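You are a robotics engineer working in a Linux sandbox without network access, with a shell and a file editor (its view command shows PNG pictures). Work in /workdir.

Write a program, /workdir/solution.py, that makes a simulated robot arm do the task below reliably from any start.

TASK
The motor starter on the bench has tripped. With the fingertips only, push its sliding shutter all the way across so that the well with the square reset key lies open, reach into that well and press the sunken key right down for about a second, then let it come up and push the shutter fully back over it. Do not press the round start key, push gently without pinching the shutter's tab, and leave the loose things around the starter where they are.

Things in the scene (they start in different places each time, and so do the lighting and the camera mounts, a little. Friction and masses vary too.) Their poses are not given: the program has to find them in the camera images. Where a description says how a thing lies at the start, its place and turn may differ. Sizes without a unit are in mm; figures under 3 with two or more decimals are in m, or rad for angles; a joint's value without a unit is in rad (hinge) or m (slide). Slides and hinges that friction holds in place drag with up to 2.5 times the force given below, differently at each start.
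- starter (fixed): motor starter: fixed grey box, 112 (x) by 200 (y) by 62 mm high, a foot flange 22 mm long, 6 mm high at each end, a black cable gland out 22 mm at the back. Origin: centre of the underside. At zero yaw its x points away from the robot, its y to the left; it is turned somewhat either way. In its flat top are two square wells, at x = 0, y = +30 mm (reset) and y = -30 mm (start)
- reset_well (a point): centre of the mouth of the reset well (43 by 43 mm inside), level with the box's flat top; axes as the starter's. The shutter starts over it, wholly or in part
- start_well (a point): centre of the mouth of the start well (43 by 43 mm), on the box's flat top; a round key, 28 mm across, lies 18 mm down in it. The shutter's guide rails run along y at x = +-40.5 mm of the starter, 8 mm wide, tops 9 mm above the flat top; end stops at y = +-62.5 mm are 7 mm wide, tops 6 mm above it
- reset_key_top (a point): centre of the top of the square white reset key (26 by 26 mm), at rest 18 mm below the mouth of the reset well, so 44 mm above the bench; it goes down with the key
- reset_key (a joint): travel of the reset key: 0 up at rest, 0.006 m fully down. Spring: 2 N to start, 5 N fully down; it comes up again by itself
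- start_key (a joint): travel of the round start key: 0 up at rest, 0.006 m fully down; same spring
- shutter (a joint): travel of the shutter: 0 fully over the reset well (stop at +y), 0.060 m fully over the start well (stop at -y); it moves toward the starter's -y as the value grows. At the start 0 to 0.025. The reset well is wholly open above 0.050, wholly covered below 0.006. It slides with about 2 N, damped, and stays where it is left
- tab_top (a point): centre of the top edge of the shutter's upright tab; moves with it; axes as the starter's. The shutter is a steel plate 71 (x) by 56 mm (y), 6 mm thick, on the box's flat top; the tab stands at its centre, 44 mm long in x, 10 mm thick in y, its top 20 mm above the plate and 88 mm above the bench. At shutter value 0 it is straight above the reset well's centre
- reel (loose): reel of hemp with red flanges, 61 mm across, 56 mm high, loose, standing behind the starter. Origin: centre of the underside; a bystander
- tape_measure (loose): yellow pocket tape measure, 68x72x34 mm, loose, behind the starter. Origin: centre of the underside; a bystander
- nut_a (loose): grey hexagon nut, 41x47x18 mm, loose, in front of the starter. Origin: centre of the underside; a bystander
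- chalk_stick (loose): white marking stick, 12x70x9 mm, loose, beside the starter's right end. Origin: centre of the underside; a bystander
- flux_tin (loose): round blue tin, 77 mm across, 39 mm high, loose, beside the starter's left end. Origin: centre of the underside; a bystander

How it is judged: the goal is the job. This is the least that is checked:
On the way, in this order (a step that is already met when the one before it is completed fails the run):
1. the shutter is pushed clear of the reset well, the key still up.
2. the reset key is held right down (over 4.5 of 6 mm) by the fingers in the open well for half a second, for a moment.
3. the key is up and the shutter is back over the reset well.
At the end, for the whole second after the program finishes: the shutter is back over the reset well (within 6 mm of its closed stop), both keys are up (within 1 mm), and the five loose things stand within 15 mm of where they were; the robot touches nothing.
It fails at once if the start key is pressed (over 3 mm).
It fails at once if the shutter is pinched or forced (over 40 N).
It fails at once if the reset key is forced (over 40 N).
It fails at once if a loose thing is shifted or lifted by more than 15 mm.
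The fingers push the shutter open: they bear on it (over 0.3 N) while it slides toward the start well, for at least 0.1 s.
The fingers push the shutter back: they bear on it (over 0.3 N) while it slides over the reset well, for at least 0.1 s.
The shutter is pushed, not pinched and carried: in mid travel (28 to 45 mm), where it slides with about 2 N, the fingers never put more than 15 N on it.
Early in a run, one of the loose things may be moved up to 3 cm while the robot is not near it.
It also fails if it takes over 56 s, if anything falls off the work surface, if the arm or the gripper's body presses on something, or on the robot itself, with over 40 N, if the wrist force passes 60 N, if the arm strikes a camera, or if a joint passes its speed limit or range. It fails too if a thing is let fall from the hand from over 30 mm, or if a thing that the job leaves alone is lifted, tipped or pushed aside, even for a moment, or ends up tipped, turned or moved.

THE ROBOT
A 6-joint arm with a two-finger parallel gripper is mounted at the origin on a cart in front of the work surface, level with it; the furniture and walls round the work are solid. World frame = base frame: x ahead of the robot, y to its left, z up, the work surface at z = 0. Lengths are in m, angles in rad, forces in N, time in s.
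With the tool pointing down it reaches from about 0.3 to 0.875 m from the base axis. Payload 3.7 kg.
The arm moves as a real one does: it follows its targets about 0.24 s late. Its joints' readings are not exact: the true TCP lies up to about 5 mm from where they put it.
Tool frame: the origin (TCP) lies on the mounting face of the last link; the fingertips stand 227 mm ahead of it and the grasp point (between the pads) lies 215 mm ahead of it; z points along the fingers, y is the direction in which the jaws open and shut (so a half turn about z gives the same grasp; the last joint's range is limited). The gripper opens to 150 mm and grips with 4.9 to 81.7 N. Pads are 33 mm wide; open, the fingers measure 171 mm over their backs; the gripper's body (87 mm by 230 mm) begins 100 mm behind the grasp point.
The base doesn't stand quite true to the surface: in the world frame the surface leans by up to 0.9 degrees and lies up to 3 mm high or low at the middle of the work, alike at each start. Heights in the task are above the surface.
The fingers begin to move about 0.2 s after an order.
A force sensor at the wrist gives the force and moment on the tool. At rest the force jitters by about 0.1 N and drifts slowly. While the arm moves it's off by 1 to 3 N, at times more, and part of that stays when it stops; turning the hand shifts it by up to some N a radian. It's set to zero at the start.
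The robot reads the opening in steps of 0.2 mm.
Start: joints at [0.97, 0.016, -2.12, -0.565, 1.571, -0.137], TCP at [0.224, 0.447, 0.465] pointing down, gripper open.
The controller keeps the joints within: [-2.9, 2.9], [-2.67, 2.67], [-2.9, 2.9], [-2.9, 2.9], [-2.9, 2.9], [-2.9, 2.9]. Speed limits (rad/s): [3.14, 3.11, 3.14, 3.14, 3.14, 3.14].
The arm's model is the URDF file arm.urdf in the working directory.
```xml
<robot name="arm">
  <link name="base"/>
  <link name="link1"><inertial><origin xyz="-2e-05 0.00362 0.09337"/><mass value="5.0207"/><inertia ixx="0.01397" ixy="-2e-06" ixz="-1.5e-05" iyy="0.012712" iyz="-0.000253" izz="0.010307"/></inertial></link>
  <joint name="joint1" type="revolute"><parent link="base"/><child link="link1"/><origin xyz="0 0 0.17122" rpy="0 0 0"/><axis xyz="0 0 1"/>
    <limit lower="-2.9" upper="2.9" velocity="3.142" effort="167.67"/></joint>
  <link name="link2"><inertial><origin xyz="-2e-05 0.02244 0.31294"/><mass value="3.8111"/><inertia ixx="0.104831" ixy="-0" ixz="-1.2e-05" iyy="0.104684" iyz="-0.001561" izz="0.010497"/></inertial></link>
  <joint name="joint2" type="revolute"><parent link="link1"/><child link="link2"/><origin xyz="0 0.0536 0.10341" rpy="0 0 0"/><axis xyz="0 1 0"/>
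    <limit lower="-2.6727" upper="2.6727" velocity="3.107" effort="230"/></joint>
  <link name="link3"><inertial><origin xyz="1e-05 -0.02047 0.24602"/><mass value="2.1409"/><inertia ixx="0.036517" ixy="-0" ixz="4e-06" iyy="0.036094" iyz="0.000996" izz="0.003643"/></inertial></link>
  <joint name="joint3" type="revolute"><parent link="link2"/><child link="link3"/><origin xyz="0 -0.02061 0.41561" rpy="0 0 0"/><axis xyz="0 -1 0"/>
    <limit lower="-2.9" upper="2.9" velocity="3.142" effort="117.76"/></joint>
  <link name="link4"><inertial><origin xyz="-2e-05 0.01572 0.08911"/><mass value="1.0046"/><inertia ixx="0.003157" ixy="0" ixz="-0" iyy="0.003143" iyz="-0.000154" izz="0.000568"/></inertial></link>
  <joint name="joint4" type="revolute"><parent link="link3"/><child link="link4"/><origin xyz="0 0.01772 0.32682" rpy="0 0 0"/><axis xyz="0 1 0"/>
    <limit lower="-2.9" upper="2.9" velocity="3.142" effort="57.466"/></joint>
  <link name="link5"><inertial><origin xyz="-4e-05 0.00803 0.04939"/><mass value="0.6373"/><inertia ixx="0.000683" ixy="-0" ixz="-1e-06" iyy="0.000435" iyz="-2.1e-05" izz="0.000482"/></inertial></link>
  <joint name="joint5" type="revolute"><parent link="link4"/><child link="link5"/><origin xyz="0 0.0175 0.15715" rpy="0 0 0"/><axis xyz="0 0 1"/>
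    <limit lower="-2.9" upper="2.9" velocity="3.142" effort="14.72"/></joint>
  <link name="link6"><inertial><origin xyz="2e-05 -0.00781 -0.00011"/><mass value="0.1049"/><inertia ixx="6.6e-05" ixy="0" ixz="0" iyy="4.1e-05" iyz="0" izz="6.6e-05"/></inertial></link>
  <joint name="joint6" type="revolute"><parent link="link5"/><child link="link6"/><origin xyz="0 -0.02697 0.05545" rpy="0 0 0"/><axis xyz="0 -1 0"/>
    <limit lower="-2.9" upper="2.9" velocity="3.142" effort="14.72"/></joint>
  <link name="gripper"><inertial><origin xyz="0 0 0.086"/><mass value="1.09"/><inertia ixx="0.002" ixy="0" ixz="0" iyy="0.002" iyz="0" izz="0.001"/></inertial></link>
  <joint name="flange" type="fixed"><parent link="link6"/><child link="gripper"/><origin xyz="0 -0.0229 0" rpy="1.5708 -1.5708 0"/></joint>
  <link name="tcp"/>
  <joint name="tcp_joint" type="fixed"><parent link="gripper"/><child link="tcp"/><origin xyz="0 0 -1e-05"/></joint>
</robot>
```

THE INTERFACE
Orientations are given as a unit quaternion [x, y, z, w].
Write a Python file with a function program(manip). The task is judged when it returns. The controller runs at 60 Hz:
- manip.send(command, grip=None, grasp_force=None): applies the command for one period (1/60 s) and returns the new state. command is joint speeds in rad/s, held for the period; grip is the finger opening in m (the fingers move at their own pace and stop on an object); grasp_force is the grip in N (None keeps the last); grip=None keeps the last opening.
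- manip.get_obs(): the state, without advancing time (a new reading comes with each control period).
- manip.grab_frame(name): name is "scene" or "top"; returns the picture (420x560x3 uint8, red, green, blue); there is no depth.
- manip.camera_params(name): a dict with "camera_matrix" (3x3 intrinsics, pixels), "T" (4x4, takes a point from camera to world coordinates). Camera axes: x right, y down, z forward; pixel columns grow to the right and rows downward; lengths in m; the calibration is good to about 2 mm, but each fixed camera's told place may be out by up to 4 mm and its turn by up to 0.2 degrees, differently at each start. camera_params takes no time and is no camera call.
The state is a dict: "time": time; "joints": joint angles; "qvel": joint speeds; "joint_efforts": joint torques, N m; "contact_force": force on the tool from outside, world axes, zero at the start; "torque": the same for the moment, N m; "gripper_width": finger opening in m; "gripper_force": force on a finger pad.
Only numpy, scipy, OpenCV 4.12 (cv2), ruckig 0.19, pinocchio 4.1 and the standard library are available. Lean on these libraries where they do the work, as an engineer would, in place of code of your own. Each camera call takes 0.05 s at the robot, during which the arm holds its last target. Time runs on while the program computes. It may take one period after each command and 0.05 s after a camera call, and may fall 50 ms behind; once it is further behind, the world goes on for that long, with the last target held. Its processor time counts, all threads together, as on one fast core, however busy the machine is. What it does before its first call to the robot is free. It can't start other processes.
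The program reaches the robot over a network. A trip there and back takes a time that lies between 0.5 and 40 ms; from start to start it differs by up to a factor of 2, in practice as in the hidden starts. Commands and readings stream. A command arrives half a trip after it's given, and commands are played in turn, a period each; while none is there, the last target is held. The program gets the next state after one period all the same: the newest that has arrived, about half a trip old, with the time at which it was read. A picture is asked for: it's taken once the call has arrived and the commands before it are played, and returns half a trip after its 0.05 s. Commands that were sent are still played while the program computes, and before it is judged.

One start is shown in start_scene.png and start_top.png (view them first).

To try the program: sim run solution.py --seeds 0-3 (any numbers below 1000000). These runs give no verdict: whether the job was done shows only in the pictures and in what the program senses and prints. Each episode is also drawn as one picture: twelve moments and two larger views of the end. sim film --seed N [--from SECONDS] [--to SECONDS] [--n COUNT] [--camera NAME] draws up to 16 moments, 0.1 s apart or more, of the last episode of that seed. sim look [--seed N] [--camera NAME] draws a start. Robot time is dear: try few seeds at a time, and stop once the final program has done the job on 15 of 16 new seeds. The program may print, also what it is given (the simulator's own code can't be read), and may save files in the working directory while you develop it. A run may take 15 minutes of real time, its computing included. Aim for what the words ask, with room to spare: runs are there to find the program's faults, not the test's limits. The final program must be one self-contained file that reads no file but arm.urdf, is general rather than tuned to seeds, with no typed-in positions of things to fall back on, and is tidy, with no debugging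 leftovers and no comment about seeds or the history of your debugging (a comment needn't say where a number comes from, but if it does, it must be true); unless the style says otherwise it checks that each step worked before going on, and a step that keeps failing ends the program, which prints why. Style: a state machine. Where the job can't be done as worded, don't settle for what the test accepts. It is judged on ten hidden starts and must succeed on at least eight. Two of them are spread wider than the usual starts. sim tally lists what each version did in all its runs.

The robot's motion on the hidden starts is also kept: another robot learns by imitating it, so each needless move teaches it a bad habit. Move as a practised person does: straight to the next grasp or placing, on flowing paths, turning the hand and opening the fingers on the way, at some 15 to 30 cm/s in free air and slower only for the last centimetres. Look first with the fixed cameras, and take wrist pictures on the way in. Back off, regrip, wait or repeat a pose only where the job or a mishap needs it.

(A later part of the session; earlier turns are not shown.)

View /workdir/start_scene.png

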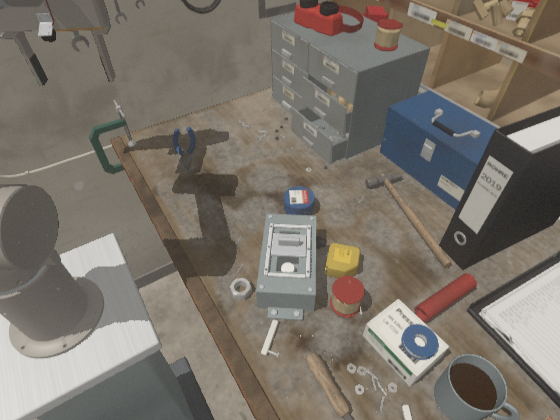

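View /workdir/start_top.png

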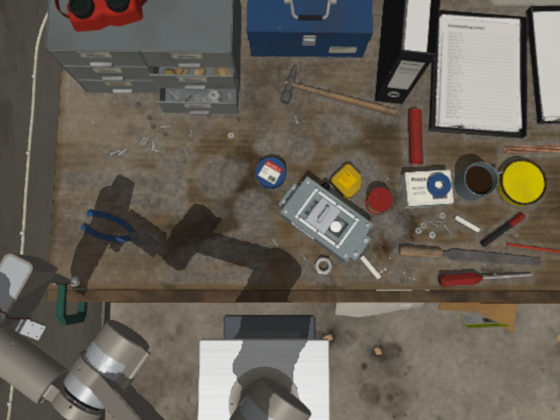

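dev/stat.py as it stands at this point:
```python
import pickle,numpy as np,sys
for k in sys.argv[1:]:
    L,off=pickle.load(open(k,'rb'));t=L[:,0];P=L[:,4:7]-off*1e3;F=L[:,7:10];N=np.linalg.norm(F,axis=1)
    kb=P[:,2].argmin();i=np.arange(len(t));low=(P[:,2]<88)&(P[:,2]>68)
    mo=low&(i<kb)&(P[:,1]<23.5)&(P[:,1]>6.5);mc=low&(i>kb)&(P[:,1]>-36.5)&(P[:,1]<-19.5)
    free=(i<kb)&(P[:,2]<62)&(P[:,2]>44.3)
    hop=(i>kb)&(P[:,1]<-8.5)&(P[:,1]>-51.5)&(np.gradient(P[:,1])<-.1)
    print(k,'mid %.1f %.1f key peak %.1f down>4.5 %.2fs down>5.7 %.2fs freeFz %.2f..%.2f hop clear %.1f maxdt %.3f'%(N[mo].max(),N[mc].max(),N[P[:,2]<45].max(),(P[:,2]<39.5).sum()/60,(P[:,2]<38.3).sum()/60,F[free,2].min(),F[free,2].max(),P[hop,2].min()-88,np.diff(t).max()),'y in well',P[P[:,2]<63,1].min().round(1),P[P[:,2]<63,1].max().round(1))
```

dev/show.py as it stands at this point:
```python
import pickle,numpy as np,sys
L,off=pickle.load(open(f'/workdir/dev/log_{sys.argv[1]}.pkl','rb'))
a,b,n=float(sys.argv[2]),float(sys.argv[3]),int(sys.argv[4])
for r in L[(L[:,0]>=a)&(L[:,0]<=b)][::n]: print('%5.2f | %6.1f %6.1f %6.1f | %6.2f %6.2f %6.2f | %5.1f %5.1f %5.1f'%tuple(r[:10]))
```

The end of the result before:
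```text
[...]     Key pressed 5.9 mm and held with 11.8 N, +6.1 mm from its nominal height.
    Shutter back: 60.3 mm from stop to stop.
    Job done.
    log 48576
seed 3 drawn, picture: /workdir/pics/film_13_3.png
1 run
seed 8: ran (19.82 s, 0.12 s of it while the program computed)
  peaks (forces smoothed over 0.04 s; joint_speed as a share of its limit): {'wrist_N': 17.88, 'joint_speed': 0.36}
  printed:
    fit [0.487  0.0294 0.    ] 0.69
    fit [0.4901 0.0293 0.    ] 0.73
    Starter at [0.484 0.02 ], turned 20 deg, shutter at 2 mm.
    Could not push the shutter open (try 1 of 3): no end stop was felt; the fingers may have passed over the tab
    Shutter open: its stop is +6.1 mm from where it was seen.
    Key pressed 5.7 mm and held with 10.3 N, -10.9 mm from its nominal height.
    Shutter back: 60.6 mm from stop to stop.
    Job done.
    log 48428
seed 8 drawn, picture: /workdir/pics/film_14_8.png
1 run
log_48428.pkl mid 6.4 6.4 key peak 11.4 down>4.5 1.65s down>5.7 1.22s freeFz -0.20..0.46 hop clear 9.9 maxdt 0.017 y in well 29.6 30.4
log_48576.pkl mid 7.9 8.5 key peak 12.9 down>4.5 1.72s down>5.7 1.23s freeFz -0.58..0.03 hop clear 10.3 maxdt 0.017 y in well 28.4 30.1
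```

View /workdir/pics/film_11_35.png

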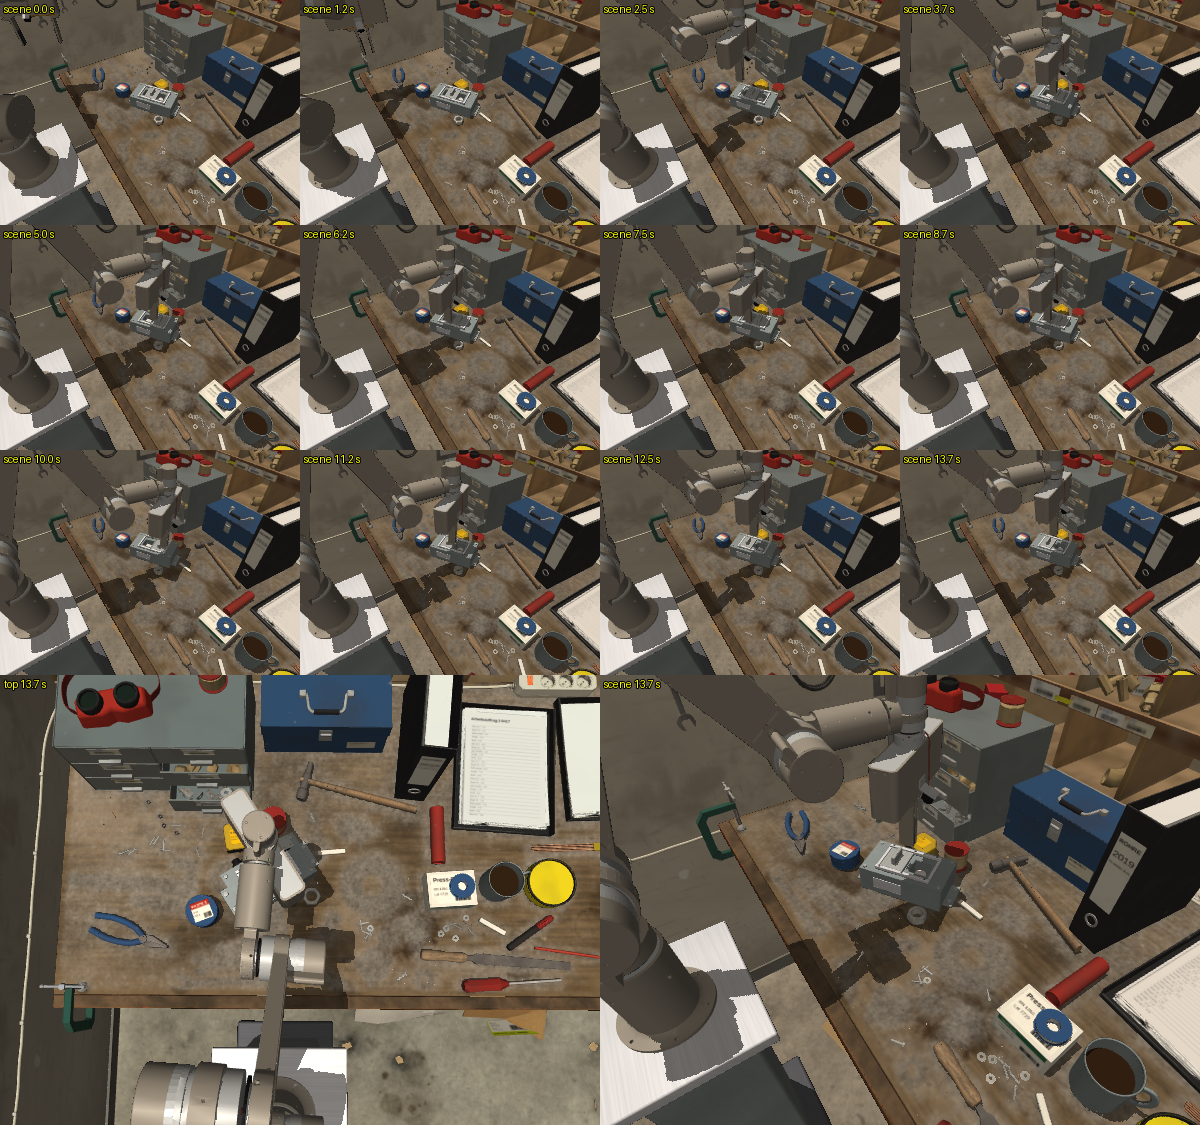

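```bash
cd /workdir; sed -i 's|"""Level points, with x along the rows. index and y along the columns.."""|"""Level points; x grows with the row and y with the column."""|' solution.py; sed -n '18,60p;205,500p' solution.py; sim run solution.py --seeds 1000-1007
```

```text
X, Y, Z = np.eye(3)

# The starter.
BOX_HALF_X, BOX_HALF_Y, BOX_TOP = 0.056, 0.100, 0.062
RAIL_IN, RAIL_OUT, RAIL_TOP = 0.0365, 0.0445, 0.071
STOP_IN, STOP_OUT, STOP_TOP = 0.059, 0.066, 0.068
PLATE_HALF_X, PLATE_HALF_Y, PLATE_TOP = 0.0355, 0.028, 0.068
TAB_HALF_X, TAB_HALF_Y, TAB_TOP = 0.022, 0.005, 0.088
WELL_Y, SHUTTER_TRAVEL = 0.030, 0.060
KEY_TOP, KEY_TRAVEL, KEY_HALF_WIDTH = 0.044, 0.006, 0.014

# The robot.
PERIOD = 1 / 60
FINGER_LENGTH, PAD_HALF_WIDTH = 0.227, 0.0165
SHUT_WIDTH, GRIP_FORCE = 0.003, 15.0
LAST_JOINT_RANGE = 2.6
ACCELERATION, JERK = 0.8, 8.0

# Speeds.
TRAVEL_SPEED, NEAR_SPEED, PUSH_SPEED = 0.28, 0.16, 0.06
SEEN_STOP_SPEED, FELT_STOP_SPEED = 0.010, 0.005
KEY_SPEED, KEY_BOTTOM_SPEED = 0.013, 0.002
STALL_SPEED = 0.004

# Fingertip places and margins.
HOVER_Z = TAB_TOP + 0.040
CLEAR_Z = TAB_TOP + 0.012
PUSH_Z = (PLATE_TOP + TAB_TOP) / 2
TAB_REACH = TAB_HALF_Y + PAD_HALF_WIDTH  # from tab centre to fingertip centre, touching
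SEEN_MARGIN = 0.013                      # allowed error of a place known from the cameras
FELT_MARGIN = 0.003                      # allowed error of a place known by touch

# Forces.
TOUCH_FORCE = 1.3      # less than it takes to move the key
SEATED_FORCE = 6.5     # more than the shutter's drag or the key's spring can give
BUMP_FORCE = 20.0

HOLD_TIME = 0.8        # with the arm's lag, the key is right down for about a second
MIN_MATCH = 0.5
MAX_TRIES = 3


class StepFailed(Exception):

class Kinematics:
    """World poses of the point between the fingertips."""

    def __init__(self):
        self.model = pin.buildModelFromUrdf("arm.urdf")
        tcp = self.model.frames[self.model.getFrameId("tcp")]
        placement = tcp.placement * pin.SE3(np.eye(3), FINGER_LENGTH * Z)
        self.tip = self.model.addFrame(
            pin.Frame("tip", tcp.parentJoint, placement, pin.FrameType.OP_FRAME))
        self.data = self.model.createData()

    def forward(self, joints):
        pin.framesForwardKinematics(self.model, self.data, joints)
        return self.data.oMf[self.tip].copy()

    def inverse(self, pose, joints):
        """Newton steps from joints that are already close."""
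        for _ in range(3):
            error = pin.log6(self.forward(joints).actInv(pose)).vector
            jacobian = pin.computeFrameJacobian(self.model, self.data, joints, self.tip)
            joints = joints + np.linalg.solve(jacobian, error)
        return joints


class Hand:
    """Moves the shut, downward fingers in a frame, and feels the force on them.

    The setpoint is (x, y, z, turn); at a turn of 0 or a half turn the jaws open along x.
    """

    POINTING_DOWN = np.array([Y, X, -Z]).T

    def __init__(self, manip, kinematics, frame):
        self.manip, self.kinematics, self.frame = manip, kinematics, frame
        self.tips, self.readings = deque(maxlen=4), deque(maxlen=12)
        self.bias = np.zeros(3)
        state = manip.get_obs()
        self._sense(state)
        self.joints = np.array(state["joints"])
        jaws = kinematics.forward(self.joints).rotation[:, 1] @ frame.axes
        self.generator = ruckig.Ruckig(4, PERIOD)
        self.plan, self.output = ruckig.InputParameter(4), ruckig.OutputParameter(4)
        self.plan.synchronization = ruckig.Synchronization.No
        self.plan.max_velocity = [TRAVEL_SPEED] * 4
        self.plan.max_acceleration, self.plan.max_jerk = [ACCELERATION] * 4, [JERK] * 4
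        self._rest_at([*self.tip, np.arctan2(jaws[1], jaws[0])])

    @property
    def setpoint(self):
        return np.array(self.plan.current_position)

    @property
    def tip(self):
        return self.tips[-1]

    @property
    def velocity(self):
        return (self.tips[-1] - self.tips[0]) / ((self.tips.maxlen - 1) * PERIOD)

    @property
    def force(self):
        return np.mean(list(self.readings)[-2:], axis=0) - self.bias

    def tare(self):
        """Zero the force; the fingers must have been free for the last moment."""
        self.bias = np.mean(self.readings, axis=0)

    def square_turn(self, goal):
        """The nearest turn that squares the hand with the frame and suits the last joint."""
        start, end = self.frame.to_world(self.setpoint[:3]), self.frame.to_world(goal)
        swing = np.arctan2(end[1], end[0]) - np.arctan2(start[1], start[0])
        now = self.setpoint[3]
        turns = [turn for turn in np.pi * np.arange(-2, 3)
                 if abs(self.joints[5] + swing - (turn - now)) < LAST_JOINT_RANGE]
        return min(turns, key=lambda turn: abs(turn - now))

    def move(self, goal, speed, blend=0.0, end_speed=0.0, turn=None, until=None):
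        """Head straight for goal; returns True if `until` came true on the way.

        It returns `blend` short of the goal, still moving. Axes that the next move
        leaves alone finish their travel during it, which rounds the corner.
        """
        plan = self.plan
        target = np.array([*goal, plan.target_position[3] if turn is None else turn])
        changed = target != plan.target_position
        way = np.where(changed, target - self.setpoint, 0.0)
        heading = way / max(np.linalg.norm(way[:3]), 1e-6)
        share = np.maximum(np.abs(heading), 0.05)
        plan.max_velocity = np.where(changed, share * speed, plan.max_velocity)
        plan.max_acceleration = np.where(changed, share * ACCELERATION, plan.max_acceleration)
        plan.max_jerk = np.where(changed, share * JERK, plan.max_jerk)
        plan.target_position, plan.target_velocity = target, end_speed * heading
        while True:
            result = self.generator.update(plan, self.output)
            self.output.pass_to_input(plan)
            self._send(self.setpoint)
            if until is not None and until():
                return True
            if np.linalg.norm(self.force) > BUMP_FORCE and self.force @ heading[:3] < 0:
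                raise StepFailed(f"the fingers ran into something at {self.tip.round(3)}")
            if result == ruckig.Result.Finished or np.linalg.norm(goal - self.setpoint[:3]) < blend:
                return False

    def dwell(self, duration):
        """Hold the setpoint; returns the fingertips' places meanwhile."""
        places = []
        for _ in range(round(duration / PERIOD)):
            self._send(self.setpoint)
            places.append(self.tip)
        return np.array(places)

    def halt(self):
        """Stop where the fingers are: take back the setpoint's lead on the lagging arm."""
        here = [*self.tip, self.setpoint[3]]
        periods = max(3, int(np.linalg.norm(here - self.setpoint) / (TRAVEL_SPEED * PERIOD)))
        for setpoint in np.linspace(self.setpoint, here, periods + 1)[1:]:
            self._send(setpoint)
        self._rest_at(here)

    def _rest_at(self, setpoint):
        self.plan.current_position = self.plan.target_position = list(setpoint)
        self.plan.current_velocity = self.plan.current_acceleration = [0.0] * 4

    def _send(self, setpoint):
        rotation = pin.exp3((self.frame.yaw + setpoint[3]) * Z) @ self.POINTING_DOWN
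        pose = pin.SE3(rotation, self.frame.to_world(setpoint[:3]))
        joints = self.kinematics.inverse(pose, self.joints)
        self._sense(self.manip.send((joints - self.joints) / PERIOD, 0.0, GRIP_FORCE))
        self.joints = joints

    def _sense(self, state):
        pose = self.kinematics.forward(np.array(state["joints"]))
        self.tips.append(self.frame.to_local(pose.translation))
        self.readings.append(np.array(state["contact_force"]) @ self.frame.axes)
        self.opening = state["gripper_width"]


# ---------------------------------------------------------------------------- the job

class State(Enum):
    LOCATE = "locate the starter"
    OPEN = "push the shutter open"
    PRESS = "press the reset key"
    CLOSE = "push the shutter back"
    WITHDRAW = "withdraw"
    DONE = "done"
    FAILED = "failed"


class ResetJob:
    """The state machine. Each state's method returns the next state or raises StepFailed."""

    def __init__(self, manip):
        self.manip = manip
        self.kinematics = Kinematics()
        self.hand = None
        self.shutter = None        # travel at which the first push expects the shutter
        self.offset = np.zeros(3)  # where the starter is felt to be, less where it was seen

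    def run(self):
        steps = {State.LOCATE: self.locate, State.OPEN: self.open_shutter,
                 State.PRESS: self.press_key, State.CLOSE: self.close_shutter,
                 State.WITHDRAW: self.withdraw}
        state, failures = State.LOCATE, 0
        while state in steps:
            try:
                state, failures = steps[state](), 0
            except StepFailed as reason:
                failures += 1
                print(f"Could not {state.value} (try {failures} of {MAX_TRIES}): {reason}")
                if not self.get_clear() or failures == MAX_TRIES:
                    state = State.FAILED
        print(f"Job {state.value}.")

    def locate(self):
        frame, self.shutter = find_starter(self.manip)
        self.hand = Hand(self.manip, self.kinematics, frame)
        print(f"Starter at {frame.origin[:2].round(3)}, turned {np.degrees(frame.yaw):.0f} deg, "
              f"shutter at {1000 * self.shutter:.0f} mm.")
        return State.OPEN

    def open_shutter(self):
        hand = self.hand
        behind_tab = WELL_Y - self.shutter + TAB_REACH + SEEN_MARGIN
        self.shutter = 0.0  # another try starts behind any place the tab can be
        above = self.place(behind_tab, HOVER_Z)
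        hand.move(above, TRAVEL_SPEED, blend=0.040, turn=hand.square_turn(above))
        hand.move(self.place(behind_tab, PUSH_Z), NEAR_SPEED, blend=0.003)
        if hand.opening > SHUT_WIDTH:
            raise StepFailed("the fingers are not shut")
        stop = WELL_Y - SHUTTER_TRAVEL + TAB_REACH
        error = self.push_to_stop(stop, -1, SEEN_MARGIN, SEEN_STOP_SPEED)
        if error is None:
            self.offset[2] -= FELT_MARGIN
            raise StepFailed("no end stop was felt; the fingers may have passed over the tab")
        self.offset[1] += error
        print(f"Shutter open: its stop is {1000 * error:+.1f} mm from where it was seen.")
        return State.PRESS

    def press_key(self):
        hand = self.hand
        hand.move(self.place(WELL_Y, PUSH_Z), NEAR_SPEED, blend=0.006)
        hand.move(self.place(WELL_Y, KEY_TOP + 0.008), PUSH_SPEED, end_speed=KEY_SPEED)
        hand.tare()
        deepest = self.place(WELL_Y, KEY_TOP - KEY_TRAVEL - SEEN_MARGIN)
        if not hand.move(deepest, KEY_SPEED, until=lambda: hand.force[2] > TOUCH_FORCE):
            raise StepFailed("no key was felt in the well")
        top = hand.tip[2]

        # The arm is stiff downwards, so the key's bottom has to be met very slowly.
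        almost_down = min(top - 0.85 * KEY_TRAVEL, hand.setpoint[2] - 0.0008)
        bottom = self.ease_onto([*deepest[:2], almost_down], KEY_SPEED, deepest, KEY_BOTTOM_SPEED)
        if bottom is None:
            raise StepFailed("the key's bottom was not felt")
        travel = top - bottom[2]
        if travel < 0.75 * KEY_TRAVEL:
            raise StepFailed(f"the key gave only {1000 * travel:.1f} mm")

        rise = hand.dwell(HOLD_TIME)[:, 2].max() - bottom[2]
        if rise > 0.001 or hand.force[2] < TOUCH_FORCE:
            raise StepFailed("the key was not kept down")
        self.offset[2] = bottom[2] - (KEY_TOP - KEY_TRAVEL)
        print(f"Key pressed {1000 * travel:.1f} mm and held with {hand.force[2]:.1f} N, "
              f"{1000 * self.offset[2]:+.1f} mm from its nominal height.")
        return State.CLOSE

    def close_shutter(self):
        hand = self.hand
        behind_tab = WELL_Y - SHUTTER_TRAVEL - TAB_REACH - 0.008
        above = self.place(behind_tab, CLEAR_Z)
        hand.move([*hand.setpoint[:2], above[2]], NEAR_SPEED, blend=CLEAR_Z - RAIL_TOP)
        hand.move(above, TRAVEL_SPEED, blend=0.006)
        hand.move(self.place(behind_tab, PUSH_Z), NEAR_SPEED, blend=0.003)
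        error = self.push_to_stop(WELL_Y - TAB_REACH, 1, FELT_MARGIN, FELT_STOP_SPEED)
        if error is None:
            raise StepFailed("no end stop was felt")
        print(f"Shutter back: {1000 * (SHUTTER_TRAVEL + error):.1f} mm from stop to stop.")
        return State.WITHDRAW

    def withdraw(self):
        hand = self.hand
        off_tab = WELL_Y - TAB_REACH - 0.008
        above = self.place(off_tab, HOVER_Z)
        hand.move([*above[:2], hand.setpoint[2]], NEAR_SPEED, blend=0.004)
        hand.move(above, NEAR_SPEED)
        if np.linalg.norm(hand.force) > SEATED_FORCE:
            raise StepFailed("the fingers still touch something")
        return State.DONE

    def place(self, y, z):
        """A point above the starter's centre line, corrected by what has been felt."""
        return self.offset + y * Y + z * Z

    def ease_onto(self, near, speed, limit, creep_speed):
        """Go to `near`, then creep on towards `limit` until something solid stops the fingers.

        Returns where they stopped, or None if nothing was met.
        """
        hand = self.hand
        direction = (limit - near) / np.linalg.norm(limit - near)

        def seated():
            stalled = hand.velocity @ direction < STALL_SPEED
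            return -hand.force @ direction > (SEATED_FORCE if stalled else 2 * SEATED_FORCE)

        if not (hand.move(near, speed, end_speed=creep_speed, until=seated)
                or hand.move(limit, creep_speed, until=seated)):
            return None
        contact = hand.tip
        hand.halt()
        return contact

    def push_to_stop(self, stop_y, sign, margin, creep_speed):
        """Push the tab along y until the shutter stops, which is expected at fingertip stop_y.

        Returns the stop's felt y less its expected y, or None if no stop was felt.
        """
        stop, direction = self.place(stop_y, PUSH_Z), sign * Y
        self.hand.tare()
        contact = self.ease_onto(stop - margin / 2 * direction, PUSH_SPEED,
                                 stop + (margin + 0.005) * direction, creep_speed)
        if contact is None:
            return None
        error = contact[1] - stop[1]
        if abs(error) > margin:
            raise StepFailed(f"the shutter stopped {1000 * abs(error):.0f} mm from its end")
        return error

    def get_clear(self):
        """After a mishap, lift the fingers straight up; returns whether that worked."""
        if self.hand is None:
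            return True
        self.hand.halt()
        self.hand.dwell(0.3)  # the force dies down as the arm catches up
        x, y, z, _ = self.hand.setpoint
seed 1000: ran (14.16 s, 0.08 s of it while the program computed)
  peaks (forces smoothed over 0.04 s; joint_speed as a share of its limit): {'wrist_N': 12.71, 'joint_speed': 0.27}
  printed:
    Starter at [ 0.51  -0.066], turned -1 deg, shutter at 2 mm.
    Shutter open: its stop is -0.7 mm from where it was seen.
    Key pressed 5.9 mm and held with 10.2 N, +1.0 mm from its nominal height.
    Shutter back: 60.4 mm from stop to stop.
    Job done.
seed 1001: ran (13.76 s, 0.18 s of it while the program computed)
  peaks (forces smoothed over 0.04 s; joint_speed as a share of its limit): {'wrist_N': 15.35, 'joint_speed': 0.31}
  printed:
    Starter at [ 0.513 -0.083], turned 12 deg, shutter at 24 mm.
    Shutter open: its stop is +1.1 mm from where it was seen.
    Key pressed 5.9 mm and held with 9.9 N, +1.0 mm from its nominal height.
    Shutter back: 60.4 mm from stop to stop.
    Job done.
seed 1002: ran (14.07 s, 0.09 s of it while the program computed)
  peaks (forces smoothed over 0.04 s; joint_speed as a share of its limit): {'wrist_N': 17.41, 'joint_speed': 0.36}
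  printed:
    Starter at [ 0.462 -0.026], turned 19 deg, shutter at 3 mm.
    Shutter open: its stop is -0.5 mm from where it was seen.
    Key pressed 5.7 mm and held with 10.2 N, +1.1 mm from its nominal height.
    Shutter back: 60.4 mm from stop to stop.
    Job done.
seed 1003: ran (14.3 s, 0.17 s of it while the program computed)
  peaks (forces smoothed over 0.04 s; joint_speed as a share of its limit): {'wrist_N': 22.64, 'joint_speed': 0.38}
  printed:
    Starter at [ 0.478 -0.082], turned 30 deg, shutter at 13 mm.
    Shutter open: its stop is -4.1 mm from where it was seen.
    Key pressed 5.8 mm and held with 11.4 N, +1.0 mm from its nominal height.
    Shutter back: 60.3 mm from stop to stop.
    Job done.
seed 1004: ran (14.25 s, 0.13 s of it while the program computed)
  peaks (forces smoothed over 0.04 s; joint_speed as a share of its limit): {'wrist_N': 11.35, 'joint_speed': 0.22}
  printed:
    Starter at [ 0.519 -0.123], turned -21 deg, shutter at 2 mm.
    Shutter open: its stop is +0.3 mm from where it was seen.
    Key pressed 5.8 mm and held with 9.4 N, +0.9 mm from its nominal height.
    Shutter back: 60.3 mm from stop to stop.
    Job done.
seed 1005: ran (13.86 s, 0.13 s of it while the program computed)
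  peaks (forces smoothed over 0.04 s; joint_speed as a share of its limit): {'wrist_N': 18.04, 'joint_speed': 0.36}
  printed:
    Starter at [0.516 0.016], turned 24 deg, shutter at 3 mm.
    Shutter open: its stop is +2.2 mm from where it was seen.
    Key pressed 5.8 mm and held with 10.4 N, +1.1 mm from its nominal height.
    Shutter back: 60.4 mm from stop to stop.
    Job done.
seed 1006: ran (14.02 s, 0.17 s of it while the program computed)
  peaks (forces smoothed over 0.04 s; joint_speed as a share of its limit): {'wrist_N': 11.64, 'joint_speed': 0.19}
  printed:
    Starter at [ 0.543 -0.012], turned -29 deg, shutter at 12 mm.
    Shutter open: its stop is -0.6 mm from where it was seen.
    Key pressed 5.8 mm and held with 9.4 N, +0.9 mm from its nominal height.
    Shutter back: 60.3 mm from stop to stop.
    Job done.
seed 1007: ran (13.45 s, 0.14 s of it while the program computed)
  peaks (forces smoothed over 0.04 s; joint_speed as a share of its limit): {'wrist_N': 12.36, 'joint_speed': 0.21}
  printed:
    Starter at [ 0.47 -0.05], turned -32 deg, shutter at 19 mm.
    Shutter open: its stop is +3.6 mm from where it was seen.
    Key pressed 5.8 mm and held with 11.2 N, +1.0 mm from its nominal height.
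    Shutter back: 60.3 mm from stop to stop.
    Job done.
seed 1000 drawn, picture: /workdir/pics/film_22_1000.png
seed 1001 drawn, picture: /workdir/pics/film_22_1001.png
seed 1002 drawn, picture: /workdir/pics/film_22_1002.png
seed 1003 drawn, picture: /workdir/pics/film_22_1003.png
seed 1004 drawn, picture: /workdir/pics/film_22_1004.png
seed 1005 drawn, picture: /workdir/pics/film_22_1005.png
seed 1006 drawn, picture: /workdir/pics/film_22_1006.png
seed 1007 drawn, picture: /workdir/pics/film_22_1007.png
8 run
```

```bash
cd /workdir; cat solution.py dev/tail.py > dev/logged.py; sim run dev/logged.py --seeds 1003 | grep -E "peaks|log"; python3 dev/stat.py log_*.pkl; k=$(ls log_*.pkl | tr -dc 0-9); mv log_*.pkl dev/; python3 dev/show.py $k 2.9 5.8 4
```

```text
  peaks (forces smoothed over 0.04 s; joint_speed as a share of its limit): {'wrist_N': 22.18, 'joint_speed': 0.38}
    log 47809
log_47809.pkl mid 6.1 7.2 key peak 12.2 down>4.5 1.68s down>5.7 1.23s freeFz -0.55..0.34 hop clear 10.2 maxdt 0.017 y in well 28.8 30.9
 2.91 |    0.0   46.7   78.0 |   0.52  53.19  90.85 |   0.0   0.2   0.2
 2.98 |    0.0   42.7   78.0 |   0.07  51.96  85.80 |   0.1   0.1  -0.5
 3.04 |    0.0   38.7   78.0 |  -0.05  49.96  82.85 |   0.3   0.1  -0.2
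 3.11 |    0.0   34.7   78.0 |  -0.25  47.43  81.06 |  -0.0   0.1  -0.2
 3.17 |    0.0   30.7   78.0 |  -0.08  44.03  80.24 |   0.1   0.2   0.3
 3.24 |    0.0   26.7   78.0 |   0.24  40.15  79.89 |  -0.1   0.4  -0.4
 3.31 |    0.0   22.7   78.0 |   0.67  35.96  79.89 |  -0.5   0.4  -0.4
 3.38 |    0.0   18.7   78.0 |   0.79  32.46  79.56 |  -1.5   4.3   3.9
 3.44 |    0.0   14.7   78.0 |   0.80  28.69  79.33 |  -1.5   4.7   4.4
 3.51 |    0.0   10.7   78.0 |   0.82  24.76  79.13 |  -0.8   4.3   4.6
 3.58 |    0.0    6.7   78.0 |   0.79  20.80  78.95 |  -0.2   4.8   4.1
 3.64 |    0.0    2.7   78.0 |   0.76  16.80  78.81 |   0.4   4.2   4.1
 3.71 |    0.0   -0.6   78.0 |   0.73  12.83  78.70 |   0.7   4.2   4.0
 3.77 |    0.0   -1.9   78.0 |   0.71   8.89  78.62 |   0.6   4.4   3.6
 3.84 |    0.0   -2.6   78.0 |   0.67   5.26  78.59 |   0.8   4.1   4.2
 3.91 |    0.0   -3.2   78.0 |   0.66   2.40  78.58 |   1.5   4.1   4.5
 3.98 |    0.0   -3.9   78.0 |   0.61   0.39  78.55 |   1.8   4.0   3.4
 4.04 |    0.0   -4.6   78.0 |   0.53  -0.97  78.44 |   2.4   4.0   3.4
 4.11 |    0.0   -5.2   78.0 |   0.48  -2.04  78.38 |   2.3   4.2   3.4
 4.17 |    0.0   -5.9   78.0 |   0.44  -2.96  78.34 |   2.8   4.3   3.1
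 4.24 |    0.0   -6.6   78.0 |   0.42  -3.81  78.34 |   2.9   4.3   3.0
 4.31 |    0.0   -7.2   78.0 |   0.43  -4.61  78.35 |   3.3   4.2   3.0
 4.38 |    0.0   -7.9   78.0 |   0.42  -5.38  78.35 |   3.4   4.1   3.0
 4.44 |    0.0   -8.6   78.0 |   0.41  -6.09  78.35 |   3.4   4.1   3.2
 4.51 |    0.0   -9.2   78.0 |   0.40  -6.77  78.35 |   3.1   4.3   3.0
 4.58 |    0.0   -9.9   78.0 |   0.40  -7.45  78.35 |   3.2   4.1   3.0
 4.64 |    0.0  -10.6   78.0 |   0.40  -8.13  78.35 |   3.2   4.1   3.2
 4.71 |    0.0  -11.2   78.0 |   0.39  -8.79  78.35 |   3.0   4.3   3.1
 4.78 |    0.0  -11.9   78.0 |   0.39  -9.46  78.34 |   3.0   4.2   2.9
 4.84 |    0.0  -12.6   78.0 |   0.39 -10.15  78.35 |   3.2   4.1   2.9
 4.91 |    0.0  -13.2   78.0 |   0.39 -10.78  78.33 |   3.2   4.4   2.8
 4.97 |    0.0  -13.9   78.0 |   0.39 -11.47  78.34 |   2.9   4.7   3.2
 5.04 |    0.0  -14.6   78.0 |   0.37 -12.13  78.33 |   3.2   4.3   3.2
 5.11 |    0.0  -15.2   78.0 |   0.40 -12.55  78.26 |   1.2  10.9  10.2
 5.17 |    0.4  -12.6   78.2 |   0.45 -12.61  78.22 |  -1.7  15.8  16.3
 5.24 |    0.4  -12.2   78.2 |   0.45 -12.61  78.19 |  -1.5  15.6  16.1
 5.31 |    0.3   -9.5   78.1 |   0.45 -12.62  78.19 |  -1.5  15.7  16.1
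 5.38 |    0.1   -3.3   78.0 |   0.43 -12.53  78.12 |   0.6   9.5   9.7
 5.44 |    0.0    5.5   78.0 |  -0.55 -12.24  77.70 |   0.0  -1.0   0.1
 5.51 |    0.0   14.6   78.0 |  -1.11  -9.52  77.31 |   0.1  -0.9  -0.0
 5.58 |    0.0   21.6   78.0 |  -1.05  -3.97  77.21 |  -0.7  -0.2  -0.5
 5.64 |    0.0   25.2   77.2 |  -0.90   3.07  77.33 |   0.1   0.7   0.2
 5.71 |    0.0   25.9   74.2 |  -0.62  10.12  77.51 |   0.0   0.3   0.2
 5.78 |    0.0   25.9   70.2 |  -0.21  15.72  77.47 |   0.3   0.6   0.6
```

```bash
cd /workdir; sim run solution.py --seeds 1008-1015 | grep -v drawn; python3 - <<'E'
import cv2,glob
T=[]
for s in range(1000,1016):
    f=sorted(glob.glob(f'/workdir/pics/film_*_{s}.png'))[0];im=cv2.imread(f)
    end=im[675:,600:];st=cv2.resize(im[:225,:300],(600,450),interpolation=cv2.INTER_CUBIC)
    T.append(cv2.hconcat([x[140:350,200:420] for x in(st,end)]))
cv2.imwrite('/tmp/z.png',cv2.vconcat([cv2.hconcat(T[4*i:4*i+4]) for i in range(4)]))
E
sim tally
```

View /tmp/z.png

```text
seed 1008: ran (13.67 s, 0.12 s of it while the program computed)
  peaks (forces smoothed over 0.04 s; joint_speed as a share of its limit): {'wrist_N': 13.65, 'joint_speed': 0.28}
  printed:
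    Starter at [ 0.448 -0.057], turned -5 deg, shutter at 8 mm.
    Shutter open: its stop is +1.2 mm from where it was seen.
    Key pressed 5.7 mm and held with 10.5 N, +1.1 mm from its nominal height.
    Shutter back: 60.4 mm from stop to stop.
    Job done.
seed 1009: ran (13.84 s, 0.13 s of it while the program computed)
  peaks (forces smoothed over 0.04 s; joint_speed as a share of its limit): {'wrist_N': 11.9, 'joint_speed': 0.27}
  printed:
    Starter at [ 0.44  -0.052], turned -9 deg, shutter at 9 mm.
    Shutter open: its stop is +0.4 mm from where it was seen.
    Key pressed 5.9 mm and held with 10.5 N, +1.1 mm from its nominal height.
    Shutter back: 60.3 mm from stop to stop.
    Job done.
seed 1010: ran (14.01 s, 0.15 s of it while the program computed)
  peaks (forces smoothed over 0.04 s; joint_speed as a share of its limit): {'wrist_N': 15.06, 'joint_speed': 0.3}
  printed:
    Starter at [ 0.429 -0.108], turned -3 deg, shutter at 10 mm.
    Shutter open: its stop is -0.1 mm from where it was seen.
    Key pressed 6.0 mm and held with 10.2 N, +1.1 mm from its nominal height.
    Shutter back: 60.4 mm from stop to stop.
    Job done.
seed 1011: ran (14.34 s, 0.12 s of it while the program computed)
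  peaks (forces smoothed over 0.04 s; joint_speed as a share of its limit): {'wrist_N': 12.22, 'joint_speed': 0.21}
  printed:
    Starter at [ 0.493 -0.113], turned -44 deg, shutter at 9 mm.
    Shutter open: its stop is -2.0 mm from where it was seen.
    Key pressed 5.7 mm and held with 10.4 N, +0.9 mm from its nominal height.
    Shutter back: 60.3 mm from stop to stop.
    Job done.
seed 1012: ran (13.88 s, 0.14 s of it while the program computed)
  peaks (forces smoothed over 0.04 s; joint_speed as a share of its limit): {'wrist_N': 17.91, 'joint_speed': 0.41}
  printed:
    Starter at [ 0.484 -0.013], turned 36 deg, shutter at 20 mm.
    Shutter open: its stop is -1.3 mm from where it was seen.
    Key pressed 5.7 mm and held with 10.9 N, +1.1 mm from its nominal height.
    Shutter back: 60.3 mm from stop to stop.
    Job done.
seed 1013: ran (13.44 s, 0.13 s of it while the program computed)
  peaks (forces smoothed over 0.04 s; joint_speed as a share of its limit): {'wrist_N': 16.4, 'joint_speed': 0.26}
  printed:
    Starter at [ 0.485 -0.077], turned -9 deg, shutter at 22 mm.
    Shutter open: its stop is +4.1 mm from where it was seen.
    Key pressed 5.9 mm and held with 10.4 N, +1.0 mm from its nominal height.
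    Shutter back: 60.4 mm from stop to stop.
    Job done.
seed 1014: ran (13.61 s, 0.13 s of it while the program computed)
  peaks (forces smoothed over 0.04 s; joint_speed as a share of its limit): {'wrist_N': 22.87, 'joint_speed': 0.39}
  printed:
    Starter at [ 0.469 -0.041], turned 32 deg, shutter at 24 mm.
    Shutter open: its stop is -1.0 mm from where it was seen.
    Key pressed 5.7 mm and held with 11.6 N, +1.1 mm from its nominal height.
    Shutter back: 60.4 mm from stop to stop.
    Job done.
seed 1015: ran (13.92 s, 0.15 s of it while the program computed)
  peaks (forces smoothed over 0.04 s; joint_speed as a share of its limit): {'wrist_N': 11.0, 'joint_speed': 0.23}
  printed:
    Starter at [ 0.547 -0.067], turned -15 deg, shutter at 23 mm.
    Shutter open: its stop is +1.9 mm from where it was seen.
    Key pressed 5.8 mm and held with 9.4 N, +0.8 mm from its nominal height.
    Shutter back: 60.4 mm from stop to stop.
    Job done.
8 run
version 1, dev/grab.py: 6 runs, on seeds 0-5; peak wrist force 0 N, highest fall 0 mm, largest shift of a thing to be left alone 0 mm
version 2, dev/exp.py: 1 runs, on seeds 0; peak wrist force 37 N, highest fall 0 mm, largest shift of a thing to be left alone 0 mm
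version 3, dev/logged.py: 2 runs, on seeds 1-2; peak wrist force 22 N, highest fall 0 mm, largest shift of a thing to be left alone 0 mm
version 4, dev/logged.py: 3 runs, on seeds 19,35,47; peak wrist force 17 N, highest fall 0 mm, largest shift of a thing to be left alone 0 mm
version 5, dev/inj_a.py: 1 runs, on seeds 3; peak wrist force 13 N, highest fall 0 mm, largest shift of a thing to be left alone 0 mm
version 6, dev/inj_b.py: 1 runs, on seeds 8; peak wrist force 18 N, highest fall 0 mm, largest shift of a thing to be left alone 0 mm
version 7, solution.py as it stands: 16 runs, on seeds 1000-1015; peak wrist force 23 N, highest fall 0 mm, largest shift of a thing to be left alone 0 mm
version 8, dev/logged.py: 1 runs, on seeds 1003; peak wrist force 22 N, highest fall 0 mm, largest shift of a thing to be left alone 0 mm
```

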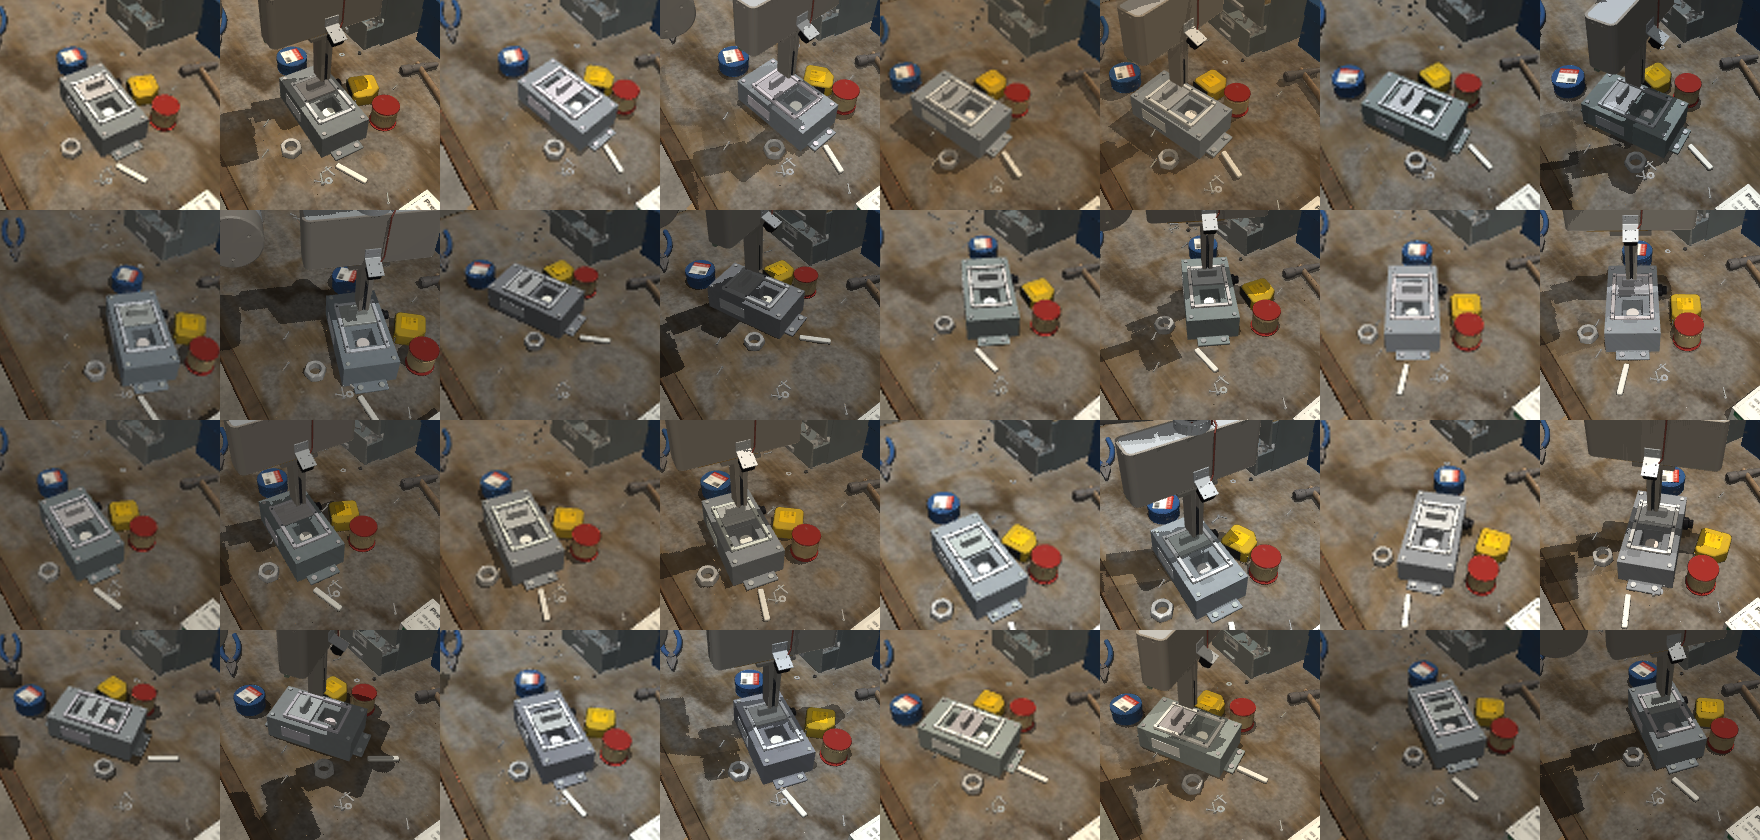

